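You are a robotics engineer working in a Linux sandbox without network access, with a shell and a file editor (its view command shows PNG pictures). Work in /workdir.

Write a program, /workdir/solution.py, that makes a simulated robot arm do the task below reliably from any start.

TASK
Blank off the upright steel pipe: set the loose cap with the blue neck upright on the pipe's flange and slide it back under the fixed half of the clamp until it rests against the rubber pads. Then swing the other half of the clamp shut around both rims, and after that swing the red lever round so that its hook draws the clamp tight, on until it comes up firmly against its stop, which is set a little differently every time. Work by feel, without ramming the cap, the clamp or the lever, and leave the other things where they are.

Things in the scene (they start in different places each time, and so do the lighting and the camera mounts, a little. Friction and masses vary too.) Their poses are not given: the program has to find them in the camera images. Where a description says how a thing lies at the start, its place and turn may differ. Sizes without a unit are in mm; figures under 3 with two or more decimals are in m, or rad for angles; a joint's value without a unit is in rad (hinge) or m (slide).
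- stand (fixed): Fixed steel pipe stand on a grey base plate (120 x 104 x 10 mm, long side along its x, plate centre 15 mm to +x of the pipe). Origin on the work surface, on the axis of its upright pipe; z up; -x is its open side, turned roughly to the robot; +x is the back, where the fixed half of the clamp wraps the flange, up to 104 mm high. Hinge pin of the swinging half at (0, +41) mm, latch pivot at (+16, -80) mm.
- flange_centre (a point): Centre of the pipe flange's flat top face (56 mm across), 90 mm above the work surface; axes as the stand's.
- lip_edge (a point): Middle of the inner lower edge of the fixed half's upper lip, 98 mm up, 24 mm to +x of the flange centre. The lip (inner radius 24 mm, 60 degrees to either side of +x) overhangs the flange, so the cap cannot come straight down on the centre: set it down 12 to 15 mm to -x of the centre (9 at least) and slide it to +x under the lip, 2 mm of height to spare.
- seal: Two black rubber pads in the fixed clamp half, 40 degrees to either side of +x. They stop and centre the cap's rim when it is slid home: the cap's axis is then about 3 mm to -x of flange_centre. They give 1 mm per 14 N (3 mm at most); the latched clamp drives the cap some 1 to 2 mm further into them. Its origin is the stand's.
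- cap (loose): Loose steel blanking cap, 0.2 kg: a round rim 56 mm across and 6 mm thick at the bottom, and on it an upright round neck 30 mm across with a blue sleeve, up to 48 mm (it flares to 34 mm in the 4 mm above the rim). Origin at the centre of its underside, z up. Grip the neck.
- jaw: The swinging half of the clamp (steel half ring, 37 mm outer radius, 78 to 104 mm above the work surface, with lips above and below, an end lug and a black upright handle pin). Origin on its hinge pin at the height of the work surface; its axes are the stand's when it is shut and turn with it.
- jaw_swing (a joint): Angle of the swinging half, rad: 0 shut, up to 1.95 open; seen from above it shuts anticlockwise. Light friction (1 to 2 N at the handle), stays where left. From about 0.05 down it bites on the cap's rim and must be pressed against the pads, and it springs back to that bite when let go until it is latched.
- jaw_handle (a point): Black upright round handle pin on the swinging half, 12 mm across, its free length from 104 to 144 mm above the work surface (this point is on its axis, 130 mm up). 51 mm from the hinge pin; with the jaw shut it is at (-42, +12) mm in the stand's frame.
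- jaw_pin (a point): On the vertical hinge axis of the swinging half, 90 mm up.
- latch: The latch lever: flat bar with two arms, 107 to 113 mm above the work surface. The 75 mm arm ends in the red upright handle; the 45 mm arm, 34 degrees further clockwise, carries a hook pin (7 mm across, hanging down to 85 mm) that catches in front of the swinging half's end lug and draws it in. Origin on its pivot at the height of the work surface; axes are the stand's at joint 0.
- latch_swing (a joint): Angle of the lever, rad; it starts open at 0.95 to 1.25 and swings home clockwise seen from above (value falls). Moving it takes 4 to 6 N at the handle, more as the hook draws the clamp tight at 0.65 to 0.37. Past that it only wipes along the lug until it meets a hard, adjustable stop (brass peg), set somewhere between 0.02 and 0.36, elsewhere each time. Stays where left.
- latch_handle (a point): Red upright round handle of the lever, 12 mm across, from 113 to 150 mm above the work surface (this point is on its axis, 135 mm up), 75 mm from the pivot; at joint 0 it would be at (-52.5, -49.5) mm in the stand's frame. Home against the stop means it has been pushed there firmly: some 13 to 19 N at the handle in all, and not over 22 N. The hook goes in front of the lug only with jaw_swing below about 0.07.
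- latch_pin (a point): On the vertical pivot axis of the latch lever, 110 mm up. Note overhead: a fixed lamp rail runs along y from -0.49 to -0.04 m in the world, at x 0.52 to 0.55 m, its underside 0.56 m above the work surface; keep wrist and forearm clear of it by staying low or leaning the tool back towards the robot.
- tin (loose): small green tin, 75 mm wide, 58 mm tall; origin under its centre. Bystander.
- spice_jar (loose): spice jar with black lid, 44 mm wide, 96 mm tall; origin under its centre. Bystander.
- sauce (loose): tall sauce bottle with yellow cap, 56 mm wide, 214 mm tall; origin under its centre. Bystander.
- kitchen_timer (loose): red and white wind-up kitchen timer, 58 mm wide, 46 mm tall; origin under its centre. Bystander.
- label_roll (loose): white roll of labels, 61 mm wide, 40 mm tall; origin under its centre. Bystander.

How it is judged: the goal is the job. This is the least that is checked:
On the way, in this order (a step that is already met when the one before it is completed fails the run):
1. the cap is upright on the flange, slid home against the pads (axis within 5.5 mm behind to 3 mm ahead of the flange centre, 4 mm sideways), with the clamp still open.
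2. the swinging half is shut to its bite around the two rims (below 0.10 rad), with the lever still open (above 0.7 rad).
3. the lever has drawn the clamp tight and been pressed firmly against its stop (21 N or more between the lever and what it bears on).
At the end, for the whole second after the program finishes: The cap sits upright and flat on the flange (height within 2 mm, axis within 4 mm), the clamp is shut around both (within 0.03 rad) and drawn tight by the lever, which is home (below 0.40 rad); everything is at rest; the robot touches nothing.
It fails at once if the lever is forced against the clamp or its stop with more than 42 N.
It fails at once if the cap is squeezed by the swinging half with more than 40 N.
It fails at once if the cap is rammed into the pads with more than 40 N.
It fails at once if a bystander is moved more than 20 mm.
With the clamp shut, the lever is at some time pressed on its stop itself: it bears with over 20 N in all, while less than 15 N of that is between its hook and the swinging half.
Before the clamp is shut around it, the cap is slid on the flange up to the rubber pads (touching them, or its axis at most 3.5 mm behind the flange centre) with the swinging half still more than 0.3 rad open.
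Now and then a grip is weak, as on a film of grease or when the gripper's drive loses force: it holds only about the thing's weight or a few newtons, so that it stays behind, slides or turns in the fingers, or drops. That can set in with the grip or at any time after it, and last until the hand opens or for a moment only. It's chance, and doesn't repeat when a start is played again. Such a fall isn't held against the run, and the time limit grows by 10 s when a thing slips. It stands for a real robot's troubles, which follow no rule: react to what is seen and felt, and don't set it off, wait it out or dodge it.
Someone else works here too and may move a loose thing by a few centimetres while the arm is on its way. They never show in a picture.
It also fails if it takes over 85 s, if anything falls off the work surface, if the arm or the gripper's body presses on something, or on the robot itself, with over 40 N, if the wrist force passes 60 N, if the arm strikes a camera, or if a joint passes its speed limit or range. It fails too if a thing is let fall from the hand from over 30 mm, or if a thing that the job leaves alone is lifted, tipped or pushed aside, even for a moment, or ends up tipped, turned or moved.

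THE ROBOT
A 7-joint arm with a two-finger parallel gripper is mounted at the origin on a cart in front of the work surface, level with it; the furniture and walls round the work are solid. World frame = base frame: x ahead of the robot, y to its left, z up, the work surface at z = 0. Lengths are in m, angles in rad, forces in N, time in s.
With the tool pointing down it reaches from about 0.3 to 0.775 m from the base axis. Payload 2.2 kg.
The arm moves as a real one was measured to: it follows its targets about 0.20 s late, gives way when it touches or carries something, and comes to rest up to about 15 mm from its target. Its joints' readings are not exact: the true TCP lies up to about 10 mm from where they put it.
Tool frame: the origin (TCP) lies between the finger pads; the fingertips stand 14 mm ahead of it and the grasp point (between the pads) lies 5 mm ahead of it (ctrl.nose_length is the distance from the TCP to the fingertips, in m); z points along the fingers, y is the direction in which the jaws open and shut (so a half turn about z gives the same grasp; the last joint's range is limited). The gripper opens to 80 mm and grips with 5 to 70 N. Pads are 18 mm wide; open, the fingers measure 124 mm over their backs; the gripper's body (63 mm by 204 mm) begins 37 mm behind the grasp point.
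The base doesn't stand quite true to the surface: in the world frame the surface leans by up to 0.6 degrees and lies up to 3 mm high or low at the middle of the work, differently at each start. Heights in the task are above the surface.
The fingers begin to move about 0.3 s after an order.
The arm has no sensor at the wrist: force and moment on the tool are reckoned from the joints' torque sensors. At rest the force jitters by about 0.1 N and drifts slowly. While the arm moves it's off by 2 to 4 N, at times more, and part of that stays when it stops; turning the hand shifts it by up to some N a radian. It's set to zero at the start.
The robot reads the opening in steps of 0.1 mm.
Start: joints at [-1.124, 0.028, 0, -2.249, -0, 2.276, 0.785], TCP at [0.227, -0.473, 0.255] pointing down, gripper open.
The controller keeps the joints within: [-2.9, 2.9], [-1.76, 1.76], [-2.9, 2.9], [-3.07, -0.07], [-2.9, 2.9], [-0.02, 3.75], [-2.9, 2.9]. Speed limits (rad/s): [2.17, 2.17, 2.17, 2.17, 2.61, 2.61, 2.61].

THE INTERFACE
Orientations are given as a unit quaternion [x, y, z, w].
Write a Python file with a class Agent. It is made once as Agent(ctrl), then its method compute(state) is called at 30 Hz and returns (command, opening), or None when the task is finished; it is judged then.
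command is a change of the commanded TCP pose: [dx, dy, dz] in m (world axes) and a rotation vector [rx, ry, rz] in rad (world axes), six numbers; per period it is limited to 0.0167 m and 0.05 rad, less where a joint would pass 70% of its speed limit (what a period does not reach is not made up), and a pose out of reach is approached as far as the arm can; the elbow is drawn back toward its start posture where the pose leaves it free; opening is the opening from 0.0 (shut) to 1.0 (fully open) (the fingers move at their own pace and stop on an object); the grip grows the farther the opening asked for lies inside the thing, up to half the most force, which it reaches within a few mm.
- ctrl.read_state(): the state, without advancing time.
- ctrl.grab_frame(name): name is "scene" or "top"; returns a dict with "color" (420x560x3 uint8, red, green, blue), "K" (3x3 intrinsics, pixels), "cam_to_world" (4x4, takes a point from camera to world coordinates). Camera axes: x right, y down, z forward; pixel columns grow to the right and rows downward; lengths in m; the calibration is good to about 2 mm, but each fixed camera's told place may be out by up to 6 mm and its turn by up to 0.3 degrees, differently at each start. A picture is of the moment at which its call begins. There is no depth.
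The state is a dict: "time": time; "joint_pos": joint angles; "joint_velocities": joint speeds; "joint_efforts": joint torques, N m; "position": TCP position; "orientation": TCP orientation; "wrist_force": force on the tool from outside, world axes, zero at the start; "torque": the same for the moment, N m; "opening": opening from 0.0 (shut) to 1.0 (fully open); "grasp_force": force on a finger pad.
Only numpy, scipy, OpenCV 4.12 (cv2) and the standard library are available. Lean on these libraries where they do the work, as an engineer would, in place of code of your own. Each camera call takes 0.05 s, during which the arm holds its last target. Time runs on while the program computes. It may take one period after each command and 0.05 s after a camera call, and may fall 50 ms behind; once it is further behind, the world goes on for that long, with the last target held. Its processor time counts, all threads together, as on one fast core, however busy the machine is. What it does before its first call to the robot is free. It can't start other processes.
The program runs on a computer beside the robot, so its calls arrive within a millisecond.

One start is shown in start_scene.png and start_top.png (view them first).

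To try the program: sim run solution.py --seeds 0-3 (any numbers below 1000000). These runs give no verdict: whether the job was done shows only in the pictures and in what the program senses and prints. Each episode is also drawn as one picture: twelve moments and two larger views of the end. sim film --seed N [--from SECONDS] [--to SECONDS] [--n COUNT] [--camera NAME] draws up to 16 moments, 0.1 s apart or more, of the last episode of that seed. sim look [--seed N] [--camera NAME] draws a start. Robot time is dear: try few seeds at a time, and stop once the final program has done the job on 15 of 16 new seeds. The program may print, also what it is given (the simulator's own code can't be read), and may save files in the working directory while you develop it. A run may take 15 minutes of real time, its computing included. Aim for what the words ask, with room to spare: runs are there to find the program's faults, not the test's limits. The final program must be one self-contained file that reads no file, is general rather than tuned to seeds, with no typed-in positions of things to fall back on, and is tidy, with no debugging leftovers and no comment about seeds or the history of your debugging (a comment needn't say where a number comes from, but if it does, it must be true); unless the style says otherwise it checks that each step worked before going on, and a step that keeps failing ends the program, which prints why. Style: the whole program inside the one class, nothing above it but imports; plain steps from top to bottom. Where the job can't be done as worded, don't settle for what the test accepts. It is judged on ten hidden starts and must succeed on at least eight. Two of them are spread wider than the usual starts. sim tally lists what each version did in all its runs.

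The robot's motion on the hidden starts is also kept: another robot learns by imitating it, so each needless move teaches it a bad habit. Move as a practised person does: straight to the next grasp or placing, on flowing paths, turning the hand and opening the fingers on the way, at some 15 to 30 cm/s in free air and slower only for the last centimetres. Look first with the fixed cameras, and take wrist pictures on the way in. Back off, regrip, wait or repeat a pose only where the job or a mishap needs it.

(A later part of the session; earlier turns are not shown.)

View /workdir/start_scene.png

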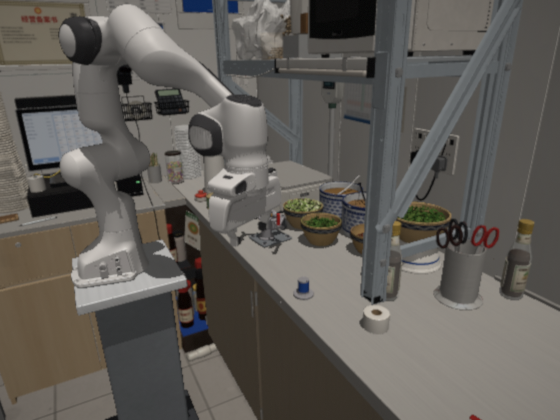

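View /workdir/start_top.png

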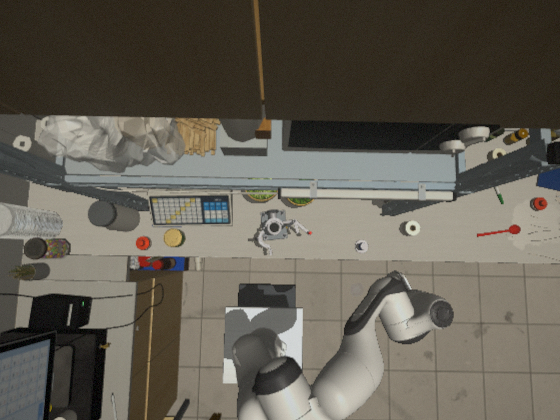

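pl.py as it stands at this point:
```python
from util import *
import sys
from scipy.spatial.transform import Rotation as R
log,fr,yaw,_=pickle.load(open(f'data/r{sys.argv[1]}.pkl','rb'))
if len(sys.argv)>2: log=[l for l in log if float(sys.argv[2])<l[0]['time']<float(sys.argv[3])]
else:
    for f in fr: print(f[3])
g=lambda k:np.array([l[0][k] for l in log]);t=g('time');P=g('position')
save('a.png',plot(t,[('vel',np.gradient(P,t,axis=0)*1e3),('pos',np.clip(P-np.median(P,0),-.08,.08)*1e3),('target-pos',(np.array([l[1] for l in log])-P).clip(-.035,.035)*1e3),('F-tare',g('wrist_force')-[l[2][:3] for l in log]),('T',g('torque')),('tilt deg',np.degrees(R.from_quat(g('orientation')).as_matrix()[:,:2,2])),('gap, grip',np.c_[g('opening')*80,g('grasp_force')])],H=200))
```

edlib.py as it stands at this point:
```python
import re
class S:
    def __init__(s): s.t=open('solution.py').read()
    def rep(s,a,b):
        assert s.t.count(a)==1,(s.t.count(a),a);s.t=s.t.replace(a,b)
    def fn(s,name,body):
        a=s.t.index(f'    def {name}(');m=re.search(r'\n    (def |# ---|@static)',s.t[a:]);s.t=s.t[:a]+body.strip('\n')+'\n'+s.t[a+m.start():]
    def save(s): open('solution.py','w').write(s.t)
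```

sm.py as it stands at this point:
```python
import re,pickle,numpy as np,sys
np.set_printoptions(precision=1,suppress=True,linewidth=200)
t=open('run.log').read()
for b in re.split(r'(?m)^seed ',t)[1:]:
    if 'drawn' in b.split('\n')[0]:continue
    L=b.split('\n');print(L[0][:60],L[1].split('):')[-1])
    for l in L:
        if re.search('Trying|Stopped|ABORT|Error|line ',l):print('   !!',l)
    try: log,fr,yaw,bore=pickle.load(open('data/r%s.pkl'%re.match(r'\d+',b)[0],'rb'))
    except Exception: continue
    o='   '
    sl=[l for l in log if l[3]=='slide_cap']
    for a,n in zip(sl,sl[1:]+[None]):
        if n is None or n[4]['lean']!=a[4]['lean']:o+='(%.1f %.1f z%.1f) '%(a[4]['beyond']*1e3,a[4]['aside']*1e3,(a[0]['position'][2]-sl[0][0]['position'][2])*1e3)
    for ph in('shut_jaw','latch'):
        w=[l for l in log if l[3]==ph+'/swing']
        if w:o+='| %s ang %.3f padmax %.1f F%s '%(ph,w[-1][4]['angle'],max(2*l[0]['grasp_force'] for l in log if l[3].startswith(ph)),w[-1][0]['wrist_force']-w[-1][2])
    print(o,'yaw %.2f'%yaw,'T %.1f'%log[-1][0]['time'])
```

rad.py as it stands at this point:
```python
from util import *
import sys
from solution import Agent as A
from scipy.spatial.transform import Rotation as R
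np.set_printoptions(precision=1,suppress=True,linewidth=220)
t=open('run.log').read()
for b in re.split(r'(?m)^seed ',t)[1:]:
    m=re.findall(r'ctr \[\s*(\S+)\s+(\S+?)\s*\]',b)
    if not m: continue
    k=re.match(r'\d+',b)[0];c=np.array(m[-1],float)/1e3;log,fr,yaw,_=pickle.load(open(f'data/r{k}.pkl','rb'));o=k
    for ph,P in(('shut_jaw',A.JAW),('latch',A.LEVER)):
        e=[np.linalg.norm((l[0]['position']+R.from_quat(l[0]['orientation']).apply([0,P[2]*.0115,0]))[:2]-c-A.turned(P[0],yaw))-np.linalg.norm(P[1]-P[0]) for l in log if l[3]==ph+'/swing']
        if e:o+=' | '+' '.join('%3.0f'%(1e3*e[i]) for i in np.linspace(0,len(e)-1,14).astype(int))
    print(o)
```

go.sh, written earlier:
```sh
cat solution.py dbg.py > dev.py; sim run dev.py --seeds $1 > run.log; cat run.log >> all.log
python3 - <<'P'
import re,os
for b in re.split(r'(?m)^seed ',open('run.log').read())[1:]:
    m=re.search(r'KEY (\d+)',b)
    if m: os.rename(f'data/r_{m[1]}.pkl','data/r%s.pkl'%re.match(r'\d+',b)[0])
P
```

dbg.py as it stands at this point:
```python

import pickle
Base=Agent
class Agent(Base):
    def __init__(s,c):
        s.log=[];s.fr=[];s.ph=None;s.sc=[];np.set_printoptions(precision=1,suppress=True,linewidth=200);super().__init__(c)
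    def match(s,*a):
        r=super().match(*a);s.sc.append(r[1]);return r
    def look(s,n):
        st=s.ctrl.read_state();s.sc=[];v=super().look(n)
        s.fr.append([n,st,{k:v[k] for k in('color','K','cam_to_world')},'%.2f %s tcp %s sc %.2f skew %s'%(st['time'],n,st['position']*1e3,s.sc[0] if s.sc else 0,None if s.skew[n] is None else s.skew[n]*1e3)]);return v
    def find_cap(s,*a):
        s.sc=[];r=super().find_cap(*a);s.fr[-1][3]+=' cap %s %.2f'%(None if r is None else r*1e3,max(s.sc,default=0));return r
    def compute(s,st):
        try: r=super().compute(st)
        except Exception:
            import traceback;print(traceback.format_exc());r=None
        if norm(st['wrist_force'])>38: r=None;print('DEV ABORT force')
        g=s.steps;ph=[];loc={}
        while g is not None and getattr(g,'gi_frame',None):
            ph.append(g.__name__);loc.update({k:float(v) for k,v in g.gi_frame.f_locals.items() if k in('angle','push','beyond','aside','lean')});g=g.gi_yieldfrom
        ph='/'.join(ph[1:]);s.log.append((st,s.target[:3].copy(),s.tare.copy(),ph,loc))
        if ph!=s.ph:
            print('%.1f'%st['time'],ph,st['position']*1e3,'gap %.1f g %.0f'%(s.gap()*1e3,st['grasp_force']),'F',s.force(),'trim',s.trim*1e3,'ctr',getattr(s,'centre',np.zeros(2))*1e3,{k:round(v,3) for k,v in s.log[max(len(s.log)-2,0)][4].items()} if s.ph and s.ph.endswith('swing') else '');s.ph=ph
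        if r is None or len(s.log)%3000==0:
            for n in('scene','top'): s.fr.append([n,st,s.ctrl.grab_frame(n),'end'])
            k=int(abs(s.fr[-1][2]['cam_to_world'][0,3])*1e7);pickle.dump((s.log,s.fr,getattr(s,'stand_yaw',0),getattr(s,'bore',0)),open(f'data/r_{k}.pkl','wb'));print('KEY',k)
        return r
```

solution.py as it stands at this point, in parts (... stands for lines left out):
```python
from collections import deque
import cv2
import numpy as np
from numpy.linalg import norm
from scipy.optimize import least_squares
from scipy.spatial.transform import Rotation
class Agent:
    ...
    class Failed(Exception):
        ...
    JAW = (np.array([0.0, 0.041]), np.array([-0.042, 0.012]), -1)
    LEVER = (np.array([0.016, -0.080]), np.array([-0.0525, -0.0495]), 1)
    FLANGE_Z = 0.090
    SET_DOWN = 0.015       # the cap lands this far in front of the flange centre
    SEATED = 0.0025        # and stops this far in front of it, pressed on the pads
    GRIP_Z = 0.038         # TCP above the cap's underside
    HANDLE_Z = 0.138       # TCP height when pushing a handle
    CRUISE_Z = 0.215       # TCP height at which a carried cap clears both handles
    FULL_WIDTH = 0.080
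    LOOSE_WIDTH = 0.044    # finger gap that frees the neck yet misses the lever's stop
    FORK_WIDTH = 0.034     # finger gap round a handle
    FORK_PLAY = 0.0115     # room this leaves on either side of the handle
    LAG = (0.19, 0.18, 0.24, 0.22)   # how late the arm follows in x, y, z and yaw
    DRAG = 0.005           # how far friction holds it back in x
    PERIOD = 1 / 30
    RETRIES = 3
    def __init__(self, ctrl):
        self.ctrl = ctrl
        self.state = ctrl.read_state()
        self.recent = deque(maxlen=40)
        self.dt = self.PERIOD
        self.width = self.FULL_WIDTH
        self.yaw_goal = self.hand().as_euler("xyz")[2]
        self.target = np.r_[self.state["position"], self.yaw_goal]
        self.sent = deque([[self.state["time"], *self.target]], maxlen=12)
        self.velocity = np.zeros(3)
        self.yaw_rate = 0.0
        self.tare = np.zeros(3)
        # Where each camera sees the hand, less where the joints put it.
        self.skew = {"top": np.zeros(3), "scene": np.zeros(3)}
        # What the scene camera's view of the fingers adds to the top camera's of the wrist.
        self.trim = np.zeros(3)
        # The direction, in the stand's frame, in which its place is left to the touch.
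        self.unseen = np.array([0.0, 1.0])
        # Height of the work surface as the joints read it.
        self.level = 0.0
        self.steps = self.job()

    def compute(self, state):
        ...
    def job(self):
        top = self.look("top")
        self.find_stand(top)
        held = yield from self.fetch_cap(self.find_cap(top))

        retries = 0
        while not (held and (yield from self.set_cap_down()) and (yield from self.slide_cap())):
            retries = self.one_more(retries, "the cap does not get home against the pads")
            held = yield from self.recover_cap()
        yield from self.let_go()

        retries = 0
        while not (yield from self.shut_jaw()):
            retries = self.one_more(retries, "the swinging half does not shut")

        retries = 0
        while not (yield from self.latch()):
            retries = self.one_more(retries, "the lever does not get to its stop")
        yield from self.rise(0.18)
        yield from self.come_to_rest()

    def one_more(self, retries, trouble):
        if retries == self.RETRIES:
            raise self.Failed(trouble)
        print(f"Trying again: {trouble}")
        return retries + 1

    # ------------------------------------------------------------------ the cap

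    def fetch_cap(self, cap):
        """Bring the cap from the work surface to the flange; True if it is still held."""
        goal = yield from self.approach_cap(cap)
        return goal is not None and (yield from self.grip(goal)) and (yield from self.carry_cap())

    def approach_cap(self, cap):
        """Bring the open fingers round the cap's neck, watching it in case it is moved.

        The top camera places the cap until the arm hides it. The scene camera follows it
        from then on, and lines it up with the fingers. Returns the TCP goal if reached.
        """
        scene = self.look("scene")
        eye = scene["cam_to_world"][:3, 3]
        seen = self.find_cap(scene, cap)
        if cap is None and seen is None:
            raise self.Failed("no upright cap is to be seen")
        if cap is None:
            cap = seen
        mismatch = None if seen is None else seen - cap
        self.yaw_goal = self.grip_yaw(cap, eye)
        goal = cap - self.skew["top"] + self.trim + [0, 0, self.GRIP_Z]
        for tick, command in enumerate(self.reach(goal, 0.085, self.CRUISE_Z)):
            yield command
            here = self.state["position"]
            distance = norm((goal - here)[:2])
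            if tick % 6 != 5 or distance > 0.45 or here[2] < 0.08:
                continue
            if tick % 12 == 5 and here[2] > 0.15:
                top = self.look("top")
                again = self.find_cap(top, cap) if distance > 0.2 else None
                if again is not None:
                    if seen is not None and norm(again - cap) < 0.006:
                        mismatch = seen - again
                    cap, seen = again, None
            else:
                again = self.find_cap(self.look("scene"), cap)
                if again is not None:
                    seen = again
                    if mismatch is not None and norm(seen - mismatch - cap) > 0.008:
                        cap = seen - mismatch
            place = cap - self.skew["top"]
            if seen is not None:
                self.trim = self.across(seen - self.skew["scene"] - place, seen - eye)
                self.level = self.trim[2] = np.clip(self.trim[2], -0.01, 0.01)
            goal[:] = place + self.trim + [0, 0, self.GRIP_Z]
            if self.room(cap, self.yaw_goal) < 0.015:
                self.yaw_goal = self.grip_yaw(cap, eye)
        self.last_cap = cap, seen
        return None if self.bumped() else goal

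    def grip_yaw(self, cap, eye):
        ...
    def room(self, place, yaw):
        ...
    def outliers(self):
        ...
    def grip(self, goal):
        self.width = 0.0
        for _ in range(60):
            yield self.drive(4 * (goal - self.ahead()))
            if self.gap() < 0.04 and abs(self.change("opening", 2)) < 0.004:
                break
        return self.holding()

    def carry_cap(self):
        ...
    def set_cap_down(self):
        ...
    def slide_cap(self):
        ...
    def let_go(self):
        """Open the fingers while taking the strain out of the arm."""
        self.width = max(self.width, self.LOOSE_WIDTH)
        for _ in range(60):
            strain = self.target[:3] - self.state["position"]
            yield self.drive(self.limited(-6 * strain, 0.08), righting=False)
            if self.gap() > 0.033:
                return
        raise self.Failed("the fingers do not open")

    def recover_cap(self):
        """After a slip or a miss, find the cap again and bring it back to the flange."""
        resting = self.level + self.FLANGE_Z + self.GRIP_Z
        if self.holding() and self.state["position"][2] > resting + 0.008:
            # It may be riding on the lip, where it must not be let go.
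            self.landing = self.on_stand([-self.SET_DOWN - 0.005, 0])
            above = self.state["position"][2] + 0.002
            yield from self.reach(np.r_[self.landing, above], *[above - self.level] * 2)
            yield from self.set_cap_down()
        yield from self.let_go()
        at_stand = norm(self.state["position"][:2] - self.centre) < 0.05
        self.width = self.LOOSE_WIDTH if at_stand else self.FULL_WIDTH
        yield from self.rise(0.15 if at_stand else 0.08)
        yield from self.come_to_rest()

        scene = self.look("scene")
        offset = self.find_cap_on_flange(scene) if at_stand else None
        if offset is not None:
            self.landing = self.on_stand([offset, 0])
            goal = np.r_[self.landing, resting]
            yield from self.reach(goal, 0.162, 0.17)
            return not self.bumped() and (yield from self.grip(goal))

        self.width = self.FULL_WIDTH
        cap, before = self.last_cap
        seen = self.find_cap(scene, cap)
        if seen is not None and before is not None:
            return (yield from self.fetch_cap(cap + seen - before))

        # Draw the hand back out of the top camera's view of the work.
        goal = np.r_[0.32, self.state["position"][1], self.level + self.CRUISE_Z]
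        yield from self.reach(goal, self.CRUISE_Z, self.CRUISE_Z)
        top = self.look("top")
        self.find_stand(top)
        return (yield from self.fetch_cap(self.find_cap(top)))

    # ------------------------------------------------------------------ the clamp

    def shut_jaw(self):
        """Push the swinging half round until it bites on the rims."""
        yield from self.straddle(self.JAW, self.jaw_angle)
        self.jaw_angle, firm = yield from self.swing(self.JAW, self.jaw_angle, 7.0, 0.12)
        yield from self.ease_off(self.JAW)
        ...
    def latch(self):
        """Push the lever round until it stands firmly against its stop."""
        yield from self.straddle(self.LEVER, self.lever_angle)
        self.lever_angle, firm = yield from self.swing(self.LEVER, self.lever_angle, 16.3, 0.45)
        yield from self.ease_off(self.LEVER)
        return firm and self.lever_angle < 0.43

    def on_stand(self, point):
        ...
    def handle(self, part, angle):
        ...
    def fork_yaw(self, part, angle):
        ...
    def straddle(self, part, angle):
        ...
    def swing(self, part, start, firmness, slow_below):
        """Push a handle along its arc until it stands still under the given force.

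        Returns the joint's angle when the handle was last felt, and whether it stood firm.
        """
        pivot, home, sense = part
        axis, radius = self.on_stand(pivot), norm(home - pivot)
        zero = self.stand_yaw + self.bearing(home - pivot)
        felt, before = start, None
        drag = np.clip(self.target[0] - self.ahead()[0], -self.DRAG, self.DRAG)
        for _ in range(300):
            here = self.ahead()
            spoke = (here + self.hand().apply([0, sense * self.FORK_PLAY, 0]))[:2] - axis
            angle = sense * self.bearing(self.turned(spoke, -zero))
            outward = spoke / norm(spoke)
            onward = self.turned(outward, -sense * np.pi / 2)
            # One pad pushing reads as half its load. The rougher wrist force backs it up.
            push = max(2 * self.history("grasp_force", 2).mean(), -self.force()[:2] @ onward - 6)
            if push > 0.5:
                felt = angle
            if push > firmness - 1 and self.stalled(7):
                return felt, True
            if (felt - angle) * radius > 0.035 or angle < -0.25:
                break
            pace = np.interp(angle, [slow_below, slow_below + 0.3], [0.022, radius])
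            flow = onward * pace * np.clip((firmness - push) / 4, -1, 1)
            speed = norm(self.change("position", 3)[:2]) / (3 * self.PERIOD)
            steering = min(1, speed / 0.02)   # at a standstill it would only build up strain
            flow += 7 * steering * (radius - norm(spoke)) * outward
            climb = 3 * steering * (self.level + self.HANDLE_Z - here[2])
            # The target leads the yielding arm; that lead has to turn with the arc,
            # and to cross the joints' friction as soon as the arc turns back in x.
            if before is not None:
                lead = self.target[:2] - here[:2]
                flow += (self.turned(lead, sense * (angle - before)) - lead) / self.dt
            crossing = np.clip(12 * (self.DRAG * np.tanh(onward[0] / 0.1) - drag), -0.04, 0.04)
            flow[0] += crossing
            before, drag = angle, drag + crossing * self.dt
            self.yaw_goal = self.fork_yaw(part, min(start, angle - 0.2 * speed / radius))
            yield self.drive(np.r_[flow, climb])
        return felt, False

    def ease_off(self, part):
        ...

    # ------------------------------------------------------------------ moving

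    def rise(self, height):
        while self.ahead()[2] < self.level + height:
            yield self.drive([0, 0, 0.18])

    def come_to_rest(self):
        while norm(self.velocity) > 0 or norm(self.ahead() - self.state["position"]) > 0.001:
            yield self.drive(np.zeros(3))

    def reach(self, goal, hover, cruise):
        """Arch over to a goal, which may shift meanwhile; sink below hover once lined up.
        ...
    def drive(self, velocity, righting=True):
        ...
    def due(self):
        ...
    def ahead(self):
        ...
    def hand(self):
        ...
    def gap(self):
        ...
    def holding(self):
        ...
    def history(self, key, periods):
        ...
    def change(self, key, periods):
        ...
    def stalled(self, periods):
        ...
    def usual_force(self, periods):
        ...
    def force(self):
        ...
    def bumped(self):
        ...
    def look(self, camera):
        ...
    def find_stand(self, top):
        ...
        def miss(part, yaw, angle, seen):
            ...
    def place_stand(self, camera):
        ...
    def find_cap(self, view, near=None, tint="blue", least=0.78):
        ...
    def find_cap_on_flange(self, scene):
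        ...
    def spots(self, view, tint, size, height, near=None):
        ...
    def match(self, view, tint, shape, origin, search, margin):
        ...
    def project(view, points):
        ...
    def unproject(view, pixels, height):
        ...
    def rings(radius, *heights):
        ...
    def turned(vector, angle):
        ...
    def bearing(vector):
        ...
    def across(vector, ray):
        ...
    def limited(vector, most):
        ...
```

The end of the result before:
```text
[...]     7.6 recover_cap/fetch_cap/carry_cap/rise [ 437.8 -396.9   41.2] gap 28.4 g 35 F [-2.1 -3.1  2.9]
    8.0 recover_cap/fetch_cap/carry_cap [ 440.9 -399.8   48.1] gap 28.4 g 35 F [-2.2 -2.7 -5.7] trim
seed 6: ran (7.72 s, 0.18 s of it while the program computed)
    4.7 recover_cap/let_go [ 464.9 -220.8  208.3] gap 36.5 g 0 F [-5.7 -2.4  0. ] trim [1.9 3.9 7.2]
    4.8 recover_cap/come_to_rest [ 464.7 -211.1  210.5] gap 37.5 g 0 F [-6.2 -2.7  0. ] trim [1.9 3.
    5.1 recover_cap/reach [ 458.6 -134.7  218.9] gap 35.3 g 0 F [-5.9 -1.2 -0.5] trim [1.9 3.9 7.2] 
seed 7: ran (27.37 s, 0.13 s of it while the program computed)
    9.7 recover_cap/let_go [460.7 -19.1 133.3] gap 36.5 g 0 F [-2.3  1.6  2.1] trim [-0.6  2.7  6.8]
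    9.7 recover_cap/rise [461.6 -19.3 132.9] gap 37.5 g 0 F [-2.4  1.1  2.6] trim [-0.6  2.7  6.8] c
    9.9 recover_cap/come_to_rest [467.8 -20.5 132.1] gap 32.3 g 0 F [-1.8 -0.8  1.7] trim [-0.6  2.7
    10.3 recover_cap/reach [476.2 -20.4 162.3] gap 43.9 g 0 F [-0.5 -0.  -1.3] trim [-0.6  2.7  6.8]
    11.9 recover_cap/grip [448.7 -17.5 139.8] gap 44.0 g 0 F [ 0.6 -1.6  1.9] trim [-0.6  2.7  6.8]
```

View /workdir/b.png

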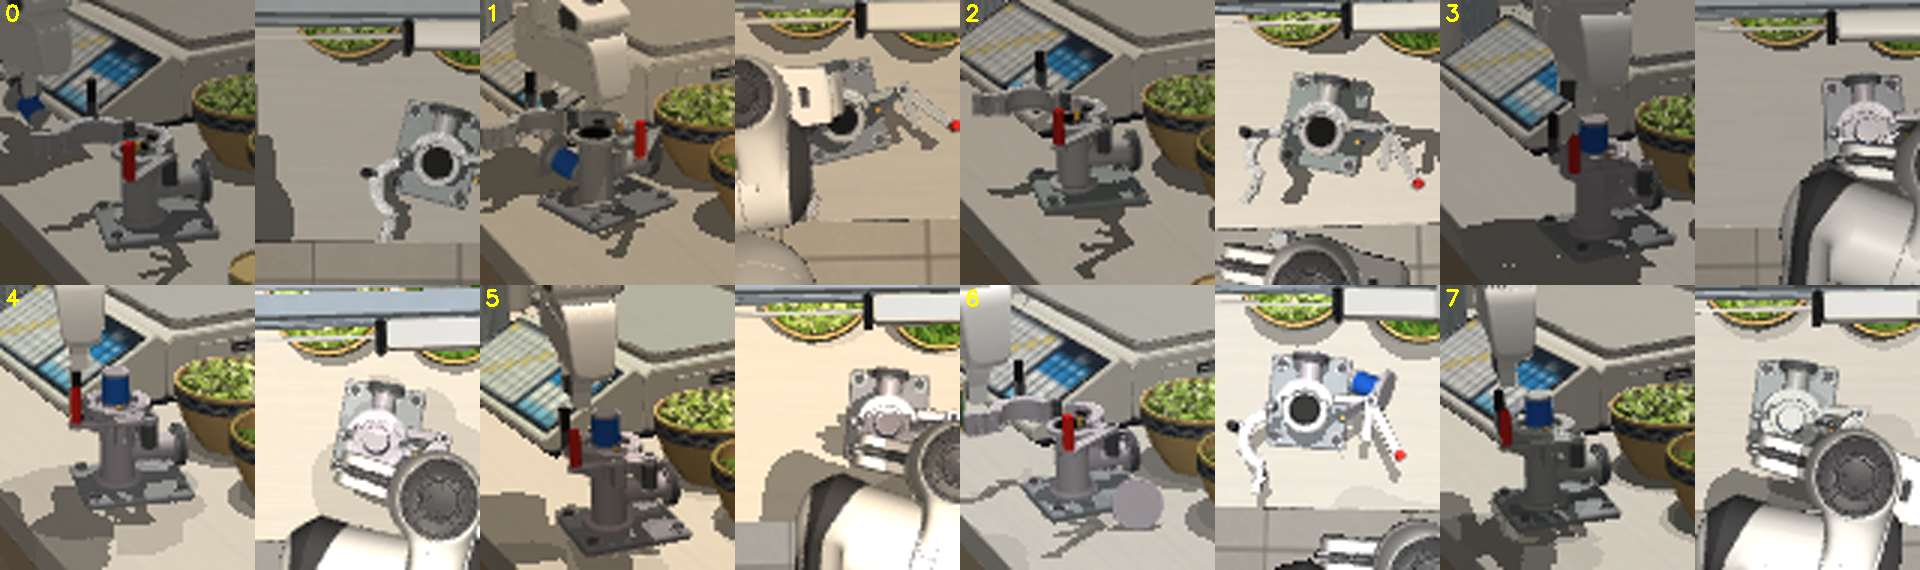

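```bash
cd /workdir; for s in 0 1 5 6; do echo == $s; python3 pl.py $s | awk -v s=$s '$1+0>(s<2?6.5:4)' | grep cap | head -6; done; for s in 7 8 9 10 20 21 22 23 24 25 26 27 28 29 30 31; do python3 pl.py $s | grep "scene.* cap " | awk '{printf "%s ",$NF}'; echo; done
```

```text
== 0
7.22 scene tcp [425.2 250.1 221.6] sc 0.00 skew [-1.5  1.4  3.3] cap [452.2 277.3   0. ] 0.86
7.28 scene tcp [423.6 249.1 221.9] sc 0.00 skew [-1.5  1.4  3.3] cap [452.2 277.3   0. ] 0.85
7.78 scene tcp [428.1 241.2 193.1] sc 0.93 skew [-2.3  1.5  3.1] cap [452.2 277.3   0. ] 0.86
8.28 scene tcp [441.  244.  115.6] sc 0.90 skew [-3.1  2.3  4.2] cap [451.3 277.9   0. ] 0.85
11.39 scene tcp [449.1 245.7  89.1] sc 0.86 skew [-2.2  2.   4.1] cap [449.5 279.    0. ] 0.86
11.44 scene tcp [448.6 245.4  92. ] sc 0.90 skew [-2.3  1.8  3.2] cap [449.5 279.    0. ] 0.86
== 1
7.31 scene tcp [455.9  87.2 215.7] sc 0.00 skew [-5.   1.3 -0.7] cap None 0.47
8.29 top tcp [323.5  85.5 222.6] sc 0.90 skew [-8.4  7.3  0. ] cap None 0.72
8.44 scene tcp [315.4  83.8 222.6] sc 0.89 skew [-4.2  0.9 -0.6] cap [484.1  73.5   0. ] 0.87
8.94 scene tcp [344.3  81.3 228.5] sc 0.92 skew [-3.6  0.4 -2.3] cap [484.1  73.5   0. ] 0.87
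9.44 scene tcp [455.9  75.6 216.8] sc 0.84 skew [-4.7  0.8 -3.3] cap [484.1  73.5   0. ] 0.87
9.94 scene tcp [493.1  70.  146. ] sc 0.83 skew [-3.7  0.9 -1.6] cap [482.2  71.4   0. ] 0.85
== 5
4.69 scene tcp [ 432.3 -290.9  212.9] sc 0.00 skew [-4.9  2.1 -1.1] cap [ 431.5 -395.     0. ] 0.88
4.74 scene tcp [ 430.6 -290.   213.1] sc 0.00 skew [-4.9  2.1 -1.1] cap [ 431.5 -395.     0. ] 0.88
5.24 scene tcp [ 421.4 -330.4  219.9] sc 0.78 skew [-4.8  1.3 -3.1] cap [ 431.5 -395.     0. ] 0.89
5.74 scene tcp [ 435.5 -395.1  183.1] sc 0.76 skew [-5.2  0.2 -6.1] cap [ 432.1 -395.4    0. ] 0.90
5.99 scene tcp [ 439.3 -397.6  142.2] sc 0.83 skew [-2.8  0.4 -2.4] cap [ 432.1 -395.4    0. ] 0.90
6.24 scene tcp [ 440.8 -397.9  105.9] sc 0.82 skew [-5.6  2.3 -1.8] cap [ 432.  -395.5    0. ] 0.90
== 6
5.14 scene tcp [ 458.6 -134.7  218.9] sc 0.00 skew [-4.9  4.2  2.6] cap None 0.00
6.12 top tcp [ 323.7 -133.4  225.8] sc 0.77 skew [-3.4  1.3  0. ] cap None 0.68
6.27 scene tcp [ 316.  -131.2  226.1] sc 0.89 skew [-5.4  2.4  1.9] cap None 0.71
0.00 0.89 0.89 0.89 0.91 0.93 0.93 0.93 0.83 
0.92 0.92 0.92 0.94 0.93 0.93 
0.89 0.90 0.90 0.90 0.90 0.90 0.90 
0.23 0.92 0.92 0.92 0.95 0.95 0.95 
0.92 0.92 0.92 0.92 0.92 0.91 
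0.91 0.91 0.91 0.92 0.92 0.92 
0.93 0.93 0.93 0.94 0.94 0.94 
0.20 0.91 0.91 0.95 0.95 0.95 0.95 0.95 
0.31 0.85 0.85 0.86 0.86 0.87 0.87 
0.30 0.90 0.90 0.90 0.90 0.90 0.90 0.90 
0.90 0.90 0.90 0.92 0.92 0.92 0.92 0.91 0.92 0.91 0.91 0.91 
0.00 0.89 0.89 0.89 0.90 0.92 0.92 0.91 
0.19 0.92 0.92 0.92 0.92 0.93 0.93 
0.24 0.83 0.83 0.83 0.83 0.85 0.85 
0.89 0.89 0.89 0.89 0.89 0.89 
0.00 0.91 0.91 0.91 0.91 0.92 0.92
```

```bash
cd /workdir; cat > ed.py <<'E'
from edlib import S
s=S()
s.rep('''        held = yield from self.fetch_cap(self.find_cap(top))
''','''        cap = self.find_cap(top)
        if cap is None:
            cap = yield from self.seek_cap()
        held = yield from self.fetch_cap(cap)
''')
s.rep('''    def fetch_cap(''','''    def seek_cap(self):
        """Look for the cap with the scene camera, moving the hand out of its way if need be."""
        cap = self.find_cap(self.look("scene"))
        if cap is None:
            yield from self.stand_back(self.centre[1])
            cap = self.find_cap(self.look("scene"))
        if cap is None:
            raise self.Failed("the cap is not to be seen")
        return cap

    def fetch_cap(''')
s.rep('''        if cap is None and seen is None:
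            raise self.Failed("no upright cap is to be seen")
        if cap is None:
            cap = seen
''','')
s.rep('if seen is not None and before is not None:','if seen is not None and before is not None and norm(seen - before) < 0.02:')
a=s.t.index('        # Draw the hand back');b=s.t.index('    # ------------------------------------------------------------------ the clamp')
s.t=s.t[:a]+'''        # It has fallen, and only the top camera can tell whether it is still upright.
        yield from self.stand_back(self.state["position"][1])
        top = self.look("top")
        cap = self.find_cap(top)
        if cap is None:
            raise self.Failed("the cap was lost and is not standing upright in sight")
        self.find_stand(top)
        return (yield from self.fetch_cap(cap))

'''+s.t[b:]
s.rep('''    def come_to_rest''','''    def stand_back(self, y):
        """Draw the hand in close to the base, out of the cameras' view of the work."""
        yield from self.reach(np.r_[0.32, y, self.CRUISE_Z], self.CRUISE_Z, self.CRUISE_Z)

    def come_to_rest''')
s.rep('''        for _ in range(60):
            strain''','''        for period in range(60):
            strain''')
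s.rep('if self.gap() > 0.033:','if period > 10 and self.gap() > 0.033:')
s.rep('''        for _ in range(60):
            yield self.drive(4''','''        for period in range(60):
            yield self.drive(4''')
s.rep('if self.gap() < 0.04 and abs','if period > 15 and abs')
s.rep('''            climb = 3 * steering * (self.level + self.HANDLE_Z - here[2])
''','''            lift = self.force()[2]
            climb = (1.5 * steering * (self.level + self.HANDLE_Z - here[2])
                     + 0.004 * (lift - np.clip(lift, -1, 4)))
''')
s.rep('self.lever_angle < 0.43','self.lever_angle < 0.44')
s.rep('''        self.steps = self.job()
''','''        # The stand: its bore as the top camera sees it, its axis as the joints read it.
        self.bore = self.centre = self.stand_yaw = self.jaw_angle = self.lever_angle = None
        self.last_cap = self.landing = None
        self.steps = self.job()
''')
s.save()
E
python3 ed.py; sed -i "s/getattr(s,'centre',np.zeros(2))/(np.zeros(2) if s.centre is None else s.centre)/" dbg.py; sed -n 1,400p solution.py; sh go.sh 100-107; python3 sm.py; python3 rad.py
```

```text
from collections import deque

import cv2
import numpy as np
from numpy.linalg import norm
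from scipy.optimize import least_squares
from scipy.spatial.transform import Rotation


class Agent:
    """Caps the pipe, shuts the clamp and latches it.

    The cameras bring the hand to within a few millimetres; the rest is done by feel.
    Every step is a generator that yields one command per control period.
    """

    class Failed(Exception):
        """A step could not be done."""

    # Hinged parts in the stand's frame: pivot, handle at joint 0, and the sense in
    # which the joint's value grows (+1 is anticlockwise from above).
    JAW = (np.array([0.0, 0.041]), np.array([-0.042, 0.012]), -1)
    LEVER = (np.array([0.016, -0.080]), np.array([-0.0525, -0.0495]), 1)
    FLANGE_Z = 0.090
    SET_DOWN = 0.015       # the cap lands this far in front of the flange centre
    SEATED = 0.0025        # and stops this far in front of it, pressed on the pads
    GRIP_Z = 0.038         # TCP above the cap's underside
    HANDLE_Z = 0.138       # TCP height when pushing a handle
    CRUISE_Z = 0.215       # TCP height at which a carried cap clears both handles
    FULL_WIDTH = 0.080
    LOOSE_WIDTH = 0.044    # finger gap that frees the neck yet misses the lever's stop
    FORK_WIDTH = 0.034     # finger gap round a handle
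    FORK_PLAY = 0.0115     # room this leaves on either side of the handle
    LAG = (0.19, 0.18, 0.24, 0.22)   # how late the arm follows in x, y, z and yaw
    DRAG = 0.005           # how far friction holds it back in x
    PERIOD = 1 / 30
    RETRIES = 3

    def __init__(self, ctrl):
        self.ctrl = ctrl
        self.state = ctrl.read_state()
        self.recent = deque(maxlen=40)
        self.dt = self.PERIOD
        self.width = self.FULL_WIDTH
        self.yaw_goal = self.hand().as_euler("xyz")[2]
        self.target = np.r_[self.state["position"], self.yaw_goal]
        self.sent = deque([[self.state["time"], *self.target]], maxlen=12)
        self.velocity = np.zeros(3)
        self.yaw_rate = 0.0
        self.tare = np.zeros(3)
        # Where each camera sees the hand, less where the joints put it.
        self.skew = {"top": np.zeros(3), "scene": np.zeros(3)}
        # What the scene camera's view of the fingers adds to the top camera's of the wrist.
        self.trim = np.zeros(3)
        # The direction, in the stand's frame, in which its place is left to the touch.
        self.unseen = np.array([0.0, 1.0])
        # Height of the work surface as the joints read it.
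        self.level = 0.0
        # The stand: its bore as the top camera sees it, its axis as the joints read it.
        self.bore = self.centre = self.stand_yaw = self.jaw_angle = self.lever_angle = None
        self.last_cap = self.landing = None
        self.steps = self.job()

    def compute(self, state):
        self.dt = np.clip(state["time"] - self.state["time"], self.PERIOD, 0.1)
        self.state = state
        self.recent.append(state)
        try:
            return next(self.steps, None)
        except self.Failed as reason:
            print(f"Stopped: {reason}")
            return None

    # ------------------------------------------------------------------ the job

    def job(self):
        top = self.look("top")
        self.find_stand(top)
        cap = self.find_cap(top)
        if cap is None:
            cap = yield from self.seek_cap()
        held = yield from self.fetch_cap(cap)

        retries = 0
        while not (held and (yield from self.set_cap_down()) and (yield from self.slide_cap())):
            retries = self.one_more(retries, "the cap does not get home against the pads")
            held = yield from self.recover_cap()
        yield from self.let_go()

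        retries = 0
        while not (yield from self.shut_jaw()):
            retries = self.one_more(retries, "the swinging half does not shut")

        retries = 0
        while not (yield from self.latch()):
            retries = self.one_more(retries, "the lever does not get to its stop")
        yield from self.rise(0.18)
        yield from self.come_to_rest()

    def one_more(self, retries, trouble):
        if retries == self.RETRIES:
            raise self.Failed(trouble)
        print(f"Trying again: {trouble}")
        return retries + 1

    # ------------------------------------------------------------------ the cap

    def seek_cap(self):
        """Look for the cap with the scene camera, moving the hand out of its way if need be."""
        cap = self.find_cap(self.look("scene"))
        if cap is None:
            yield from self.stand_back(self.centre[1])
            cap = self.find_cap(self.look("scene"))
        if cap is None:
            raise self.Failed("the cap is not to be seen")
        return cap

    def fetch_cap(self, cap):
        """Bring the cap from the work surface to the flange; True if it is still held."""
        goal = yield from self.approach_cap(cap)
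        return goal is not None and (yield from self.grip(goal)) and (yield from self.carry_cap())

    def approach_cap(self, cap):
        """Bring the open fingers round the cap's neck, watching it in case it is moved.

        The top camera places the cap until the arm hides it. The scene camera follows it
        from then on, and lines it up with the fingers. Returns the TCP goal if reached.
        """
        scene = self.look("scene")
        eye = scene["cam_to_world"][:3, 3]
        seen = self.find_cap(scene, cap)
        mismatch = None if seen is None else seen - cap
        self.yaw_goal = self.grip_yaw(cap, eye)
        goal = cap - self.skew["top"] + self.trim + [0, 0, self.GRIP_Z]
        for tick, command in enumerate(self.reach(goal, 0.085, self.CRUISE_Z)):
            yield command
            here = self.state["position"]
            distance = norm((goal - here)[:2])
            if tick % 6 != 5 or distance > 0.45 or here[2] < 0.08:
                continue
            if tick % 12 == 5 and here[2] > 0.15:
                top = self.look("top")
                again = self.find_cap(top, cap) if distance > 0.2 else None
                if again is not None:
                    if seen is not None and norm(again - cap) < 0.006:
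                        mismatch = seen - again
                    cap, seen = again, None
            else:
                again = self.find_cap(self.look("scene"), cap)
                if again is not None:
                    seen = again
                    if mismatch is not None and norm(seen - mismatch - cap) > 0.008:
                        cap = seen - mismatch
            place = cap - self.skew["top"]
            if seen is not None:
                self.trim = self.across(seen - self.skew["scene"] - place, seen - eye)
                self.level = self.trim[2] = np.clip(self.trim[2], -0.01, 0.01)
            goal[:] = place + self.trim + [0, 0, self.GRIP_Z]
            if self.room(cap, self.yaw_goal) < 0.015:
                self.yaw_goal = self.grip_yaw(cap, eye)
        self.last_cap = cap, seen
        return None if self.bumped() else goal

    def grip_yaw(self, cap, eye):
        """A hand yaw that shows the far pad to the scene camera and clears the clamp."""
        yaws = self.bearing(cap - eye) - np.pi / 2 + np.array([0.5, 0.8, -0.5, -0.8, -1.1])
        best = max(yaws, key=lambda yaw: min(self.room(cap, yaw), 0.025))
        if self.room(cap, best) < 0.008:
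            raise self.Failed("the cap stands too close to the clamp to be gripped")
        return best

    def room(self, place, yaw):
        """Distance from the gripper's body at a place to the clamp's outlying parts."""
        local = self.turned((self.outliers() - place[:2]).T, -yaw).T
        return np.max(np.abs(local) - [0.032, 0.102], axis=1).min()

    def outliers(self):
        """Points along the open swinging half and the lever."""
        hinge = self.JAW[0]
        jaw = [hinge + self.turned(point - hinge, -self.jaw_angle)
               for point in (self.JAW[1], [-0.037, 0], [-0.026, -0.026], [0, -0.055])]
        lever = [self.LEVER[0], self.handle(self.LEVER, self.lever_angle)]
        return np.array([self.on_stand(point) for point in jaw + lever])

    def grip(self, goal):
        self.width = 0.0
        for period in range(60):
            yield self.drive(4 * (goal - self.ahead()))
            if period > 15 and abs(self.change("opening", 2)) < 0.004:
                break
        return self.holding()

    def carry_cap(self):
        """Carry the cap over the handles to just above the open side of the flange."""
        self.centre = (self.bore - self.skew["top"] + self.trim)[:2]
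        nearest = norm(self.outliers() - self.state["position"][:2], axis=1).min()
        yield from self.rise(np.interp(nearest, [0.12, 0.24], [0.16, 0.06]))
        self.yaw_goal = self.stand_yaw
        height = self.FLANGE_Z + self.GRIP_Z + 0.010
        goal = np.r_[self.on_stand([-self.SET_DOWN, 0]), self.level + height]
        looks = [(0.11, "top"), (0.05, "scene")]
        for command in self.reach(goal, height + 0.022, self.CRUISE_Z):
            yield command
            if not self.holding():
                return False
            if looks and norm((goal - self.state["position"])[:2]) < looks[0][0]:
                self.place_stand(looks.pop(0)[1])
                goal[:2] = self.on_stand([-self.SET_DOWN, 0])
        self.landing = goal[:2]
        self.tare = self.usual_force(15)
        return True

    def set_cap_down(self):
        """Lower the cap until the flange bears it."""
        lowest = self.level + self.FLANGE_Z + self.GRIP_Z - 0.008
        while self.holding() and self.state["position"][2] > lowest:
            yield self.drive(np.r_[3 * (self.landing - self.ahead()[:2]), -0.022])
            if self.bumped() or (self.force()[2] > 3 and self.change("position", 3)[2] > -0.0008):
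                return True
        return False

    def slide_cap(self):
        """Slide the cap under the lip until it rests against both pads.

        Rubber holds the rim wherever it first touches, so once there the cap is leant
        to either side, which lets it slip into the middle.
        """
        inward = np.r_[self.turned([1, 0], self.stand_yaw), 0]
        side = np.cross([0, 0, 1], inward)
        slack = self.target[:3] - self.state["position"]
        for lean, least_periods in ((0, 0), (0.013, 14), (-0.013, 20)):
            for period in range(120):
                force = self.force()
                push = -force @ inward
                beyond, aside = self.turned(self.state["position"][:2] - self.centre,
                                            -self.stand_yaw) + [self.SEATED, 0]
                if not self.holding() or beyond > 0.013:
                    return False
                if period >= least_periods and push > 6.5 and self.stalled(4):
                    break
                lead = (self.target[:3] - self.state["position"] - slack) @ side
                yield self.drive(inward * np.clip(0.005 * (9 - push), -0.02, 0.028)
                                 + side * (np.clip(7 * (lean - lead), -0.07, 0.07) if lean else 0)
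                                 + [0, 0, 0.002 * (force[2] - 5)], righting=not lean)
            else:
                return False
        if beyond < -0.006:
            return False
        # Sideways the touch is exact; lengthwise the neck may have shifted in the fingers.
        shift = aside * self.unseen / self.unseen[1]
        shift[0] += np.clip(0.4 * (beyond - shift[0]), -0.0025, 0.0025)
        self.centre = self.on_stand(shift)
        return True

    def let_go(self):
        """Open the fingers while taking the strain out of the arm."""
        self.width = max(self.width, self.LOOSE_WIDTH)
        for period in range(60):
            strain = self.target[:3] - self.state["position"]
            yield self.drive(self.limited(-6 * strain, 0.08), righting=False)
            if period > 10 and self.gap() > 0.033:
                return
        raise self.Failed("the fingers do not open")

    def recover_cap(self):
        """After a slip or a miss, find the cap again and bring it back to the flange."""
        resting = self.level + self.FLANGE_Z + self.GRIP_Z
        if self.holding() and self.state["position"][2] > resting + 0.008:
            # It may be riding on the lip, where it must not be let go.
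            self.landing = self.on_stand([-self.SET_DOWN - 0.005, 0])
            above = self.state["position"][2] + 0.002
            yield from self.reach(np.r_[self.landing, above], *[above - self.level] * 2)
            yield from self.set_cap_down()
        yield from self.let_go()
        at_stand = norm(self.state["position"][:2] - self.centre) < 0.05
        self.width = self.LOOSE_WIDTH if at_stand else self.FULL_WIDTH
        yield from self.rise(0.15 if at_stand else 0.08)
        yield from self.come_to_rest()

        scene = self.look("scene")
        offset = self.find_cap_on_flange(scene) if at_stand else None
        if offset is not None:
            self.landing = self.on_stand([offset, 0])
            goal = np.r_[self.landing, resting]
            yield from self.reach(goal, 0.162, 0.17)
            return not self.bumped() and (yield from self.grip(goal))

        self.width = self.FULL_WIDTH
        cap, before = self.last_cap
        seen = self.find_cap(scene, cap)
        if seen is not None and before is not None and norm(seen - before) < 0.02:
            return (yield from self.fetch_cap(cap + seen - before))

        # It has fallen, and only the top camera can tell whether it is still upright.
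        yield from self.stand_back(self.state["position"][1])
        top = self.look("top")
        cap = self.find_cap(top)
        if cap is None:
            raise self.Failed("the cap was lost and is not standing upright in sight")
        self.find_stand(top)
        return (yield from self.fetch_cap(cap))

    # ------------------------------------------------------------------ the clamp

    def shut_jaw(self):
        """Push the swinging half round until it bites on the rims."""
        yield from self.straddle(self.JAW, self.jaw_angle)
        self.jaw_angle, firm = yield from self.swing(self.JAW, self.jaw_angle, 7.0, 0.12)
        yield from self.ease_off(self.JAW)
        return firm and self.jaw_angle < 0.16

    def latch(self):
        """Push the lever round until it stands firmly against its stop."""
        yield from self.straddle(self.LEVER, self.lever_angle)
        self.lever_angle, firm = yield from self.swing(self.LEVER, self.lever_angle, 16.3, 0.45)
        yield from self.ease_off(self.LEVER)
        return firm and self.lever_angle < 0.44

    def on_stand(self, point):
        return self.centre + self.turned(point, self.stand_yaw)

    def handle(self, part, angle):
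        """A part's handle in the stand's frame."""
        pivot, home, sense = part
        return pivot + self.turned(home - pivot, sense * angle)

    def fork_yaw(self, part, angle):
        """Hand yaw that keeps a pad square behind the handle, as far as the cap allows."""
        angle = max(angle, 0)
        return self.stand_yaw + (0.26 - 0.7 * angle if part is self.JAW else 0.8 * angle - 0.38)

    def straddle(self, part, angle):
        """Hop over to a handle and come down with a finger on either side of it."""
        # Starting a little inside the arc puts the pushing pad on it.
        place = self.handle(part, angle)
        place += self.limited(part[0] - place, 0.003)
        goal = np.r_[self.on_stand(place), self.level + self.HANDLE_Z]
        for width in (self.FORK_WIDTH, self.FORK_WIDTH + 0.02):
            yield from self.rise(0.158)
            self.width, self.yaw_goal = width, self.fork_yaw(part, angle)
            yield from self.reach(goal, 0.172, 0.18)
            if not self.bumped():
                self.width = self.FORK_WIDTH
                return
        raise self.Failed("the fingers do not get round the handle")

    def swing(self, part, start, firmness, slow_below):
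        """Push a handle along its arc until it stands still under the given force.

        Returns the joint's angle when the handle was last felt, and whether it stood firm.
        """
        pivot, home, sense = part
        axis, radius = self.on_stand(pivot), norm(home - pivot)
        zero = self.stand_yaw + self.bearing(home - pivot)
        felt, before = start, None
        drag = np.clip(self.target[0] - self.ahead()[0], -self.DRAG, self.DRAG)
        for _ in range(300):
            here = self.ahead()
            spoke = (here + self.hand().apply([0, sense * self.FORK_PLAY, 0]))[:2] - axis
            angle = sense * self.bearing(self.turned(spoke, -zero))
            outward = spoke / norm(spoke)
            onward = self.turned(outward, -sense * np.pi / 2)
            # One pad pushing reads as half its load. The rougher wrist force backs it up.
            push = max(2 * self.history("grasp_force", 2).mean(), -self.force()[:2] @ onward - 6)
            if push > 0.5:
                felt = angle
            if push > firmness - 1 and self.stalled(7):
                return felt, True
            if (felt - angle) * radius > 0.035 or angle < -0.25:
                break
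            pace = np.interp(angle, [slow_below, slow_below + 0.3], [0.022, radius])
            flow = onward * pace * np.clip((firmness - push) / 4, -1, 1)
            speed = norm(self.change("position", 3)[:2]) / (3 * self.PERIOD)
            steering = min(1, speed / 0.02)   # at a standstill it would only build up strain
            flow += 7 * steering * (radius - norm(spoke)) * outward
            lift = self.force()[2]
            climb = (1.5 * steering * (self.level + self.HANDLE_Z - here[2])
                     + 0.004 * (lift - np.clip(lift, -1, 4)))
            # The target leads the yielding arm; that lead has to turn with the arc,
            # and to cross the joints' friction as soon as the arc turns back in x.
            if before is not None:
                lead = self.target[:2] - here[:2]
                flow += (self.turned(lead, sense * (angle - before)) - lead) / self.dt
            crossing = np.clip(12 * (self.DRAG * np.tanh(onward[0] / 0.1) - drag), -0.04, 0.04)
            flow[0] += crossing
            before, drag = angle, drag + crossing * self.dt
            self.yaw_goal = self.fork_yaw(part, min(start, angle - 0.2 * speed / radius))
            yield self.drive(np.r_[flow, climb])
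        return felt, False

    def ease_off(self, part):
        """Take the load off a handle and bring the pad away from it."""
        goal = self.state["position"] + self.hand().apply([0, part[2] * 0.008, 0])
        while norm(goal - self.target[:3]) > 0.003:
            yield self.drive(self.limited(8 * (goal - self.target[:3]), 0.1))

    # ------------------------------------------------------------------ moving

    def rise(self, height):
        while self.ahead()[2] < self.level + height:
100: ran (23.59 s, 0.11 s of it while the program computed)  {'wrist_N': 15.88, 'joint_speed': 0.57}
   (-1.0 -0.0 z0.0) (-0.6 0.4 z0.2) (1.3 -2.4 z0.2) | shut_jaw ang -0.005 padmax 6.3 F[-6.7  6.   1.3] | latch ang 0.111 padmax 15.9 F[ -8.6 -15.9   0.7]  yaw -0.24 T 22.2
101: ran (25.13 s, 0.1 s of it while the program computed)  {'wrist_N': 15.86, 'joint_speed': 0.58}
   (4.9 -0.8 z0.5) (5.8 -0.5 z0.7) (6.3 -1.7 z1.0) | shut_jaw ang 0.042 padmax 6.7 F[-5.6  3.7  4.5] | latch ang 0.122 padmax 15.9 F[ -5.6 -14.9   0.5]  yaw 0.04 T 23.7
102: ran (25.28 s, 0.1 s of it while the program computed)  {'wrist_N': 15.93, 'joint_speed': 0.59}; upsets: ['cap was moved 26 mm at 3.1 s']
   (-4.3 0.3 z0.1) (-4.1 0.7 z0.1) (-0.1 -5.8 z0.3) | shut_jaw ang 0.014 padmax 6.5 F[-6.2  7.4  1.9] | latch ang 0.019 padmax 15.8 F[ -8.5 -10.9   1.4]  yaw -0.15 T 23.9
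103: ran (24.11 s, 0.09 s of it while the program computed)  {'wrist_N': 15.96, 'joint_speed': 0.54}; upsets: ['cap was moved 18 mm at 0.8 s']
   (3.0 -2.5 z0.2) (3.6 -2.0 z0.5) (4.1 -3.1 z0.7) | shut_jaw ang -0.022 padmax 6.4 F[-8.2  4.1  2.7] | latch ang 0.002 padmax 15.7 F[ -4.1 -16.2  -0.2]  yaw 0.16 T 22.7
104: ran (22.22 s, 0.09 s of it while the program computed)  {'wrist_N': 16.13, 'joint_speed': 0.57}
   (2.8 0.7 z0.1) (3.3 1.4 z0.5) (3.6 0.4 z0.5) | shut_jaw ang 0.021 padmax 6.4 F[-6.7  7.7  2.9] | latch ang 0.127 padmax 15.9 F[ -8.3 -15.6   3.1]  yaw -0.18 T 20.8
105: ran (27.87 s, 0.08 s of it while the program computed)  {'wrist_N': 16.33, 'joint_speed': 0.58}; upsets: ['cap was moved 29 mm at 3.5 s']
   !!     Trying again: the cap does not get home against the pads
   (-6.1 -2.5 z0.2) (-5.6 -2.3 z0.5) (-1.6 -8.7 z0.3) | shut_jaw ang 0.024 padmax 6.6 F[-5.8  5.4  1.3] | latch ang 0.097 padmax 15.8 F[ -9.1 -14.2   2.3]  yaw -0.03 T 26.5
106: ran (22.81 s, 0.12 s of it while the program computed)  {'wrist_N': 15.87, 'joint_speed': 0.53}
   (2.6 -0.3 z0.3) (3.5 0.3 z0.8) (3.6 -0.7 z0.8) | shut_jaw ang -0.021 padmax 6.4 F[-8.7  3.7  4.7] | latch ang 0.115 padmax 16.0 F[ -4.3 -15.7   1.3]  yaw -0.03 T 21.4
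107: ran (25.6 s, 0.12 s of it while the program computed)  {'wrist_N': 15.84, 'joint_speed': 0.58}
   (3.7 -1.0 z0.1) (4.0 -0.7 z0.1) (4.5 -1.9 z0.5) | shut_jaw ang 0.020 padmax 6.5 F[-6.6  7.4  3.3] | latch ang 0.013 padmax 15.8 F[ -6.1 -16.   -0.7]  yaw 0.10 T 24.2
100 |   0   1   3   3   4   4   3   3   4   4   3   1   1   0 |   2   1   1   1   1   1   1   2   2   3   3   3   3   3
101 |   0   1   1   2   3   3   3   3   3   4   4   3   3   3 |   1   0   0   1   2   3   3   3   3   4   3   3   3   3
102 |  -0  -0  -0   0   1   2   2   2   4   5   4   4   4   3 |   1  -0  -1  -1   1   1   1   2   3   4   4   4   4   4
103 |   1   0  -0  -1  -1   0   2   5   6   6   2   0  -0  -0 |   1   1   1   2   2   3   3   3   3   3   3   3   3   3
104 |   0   0   2   3   3   4   3   3   3   4   4   3   3   3 |   3   2   0   0   1   1   1   1   2   3   3   3   3   3
105 |  -0  -1   0   0   1   1   2   2   3   4   5   4   4   4 |   1   0  -1  -0   1   3   3   4   4   4   4   4   4   4
106 |   1   0  -1  -1  -1  -0   1   4   6   6   4   2   1   1 |   1   0   0   1   1   3   3   3   3   3   4   4   4   4
107 |   1   0   0   0   1   2   2   3   5   6   5   3   2   2 |   0   1   2   3   4   4   4   4   1   2   2   2   2   2
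```

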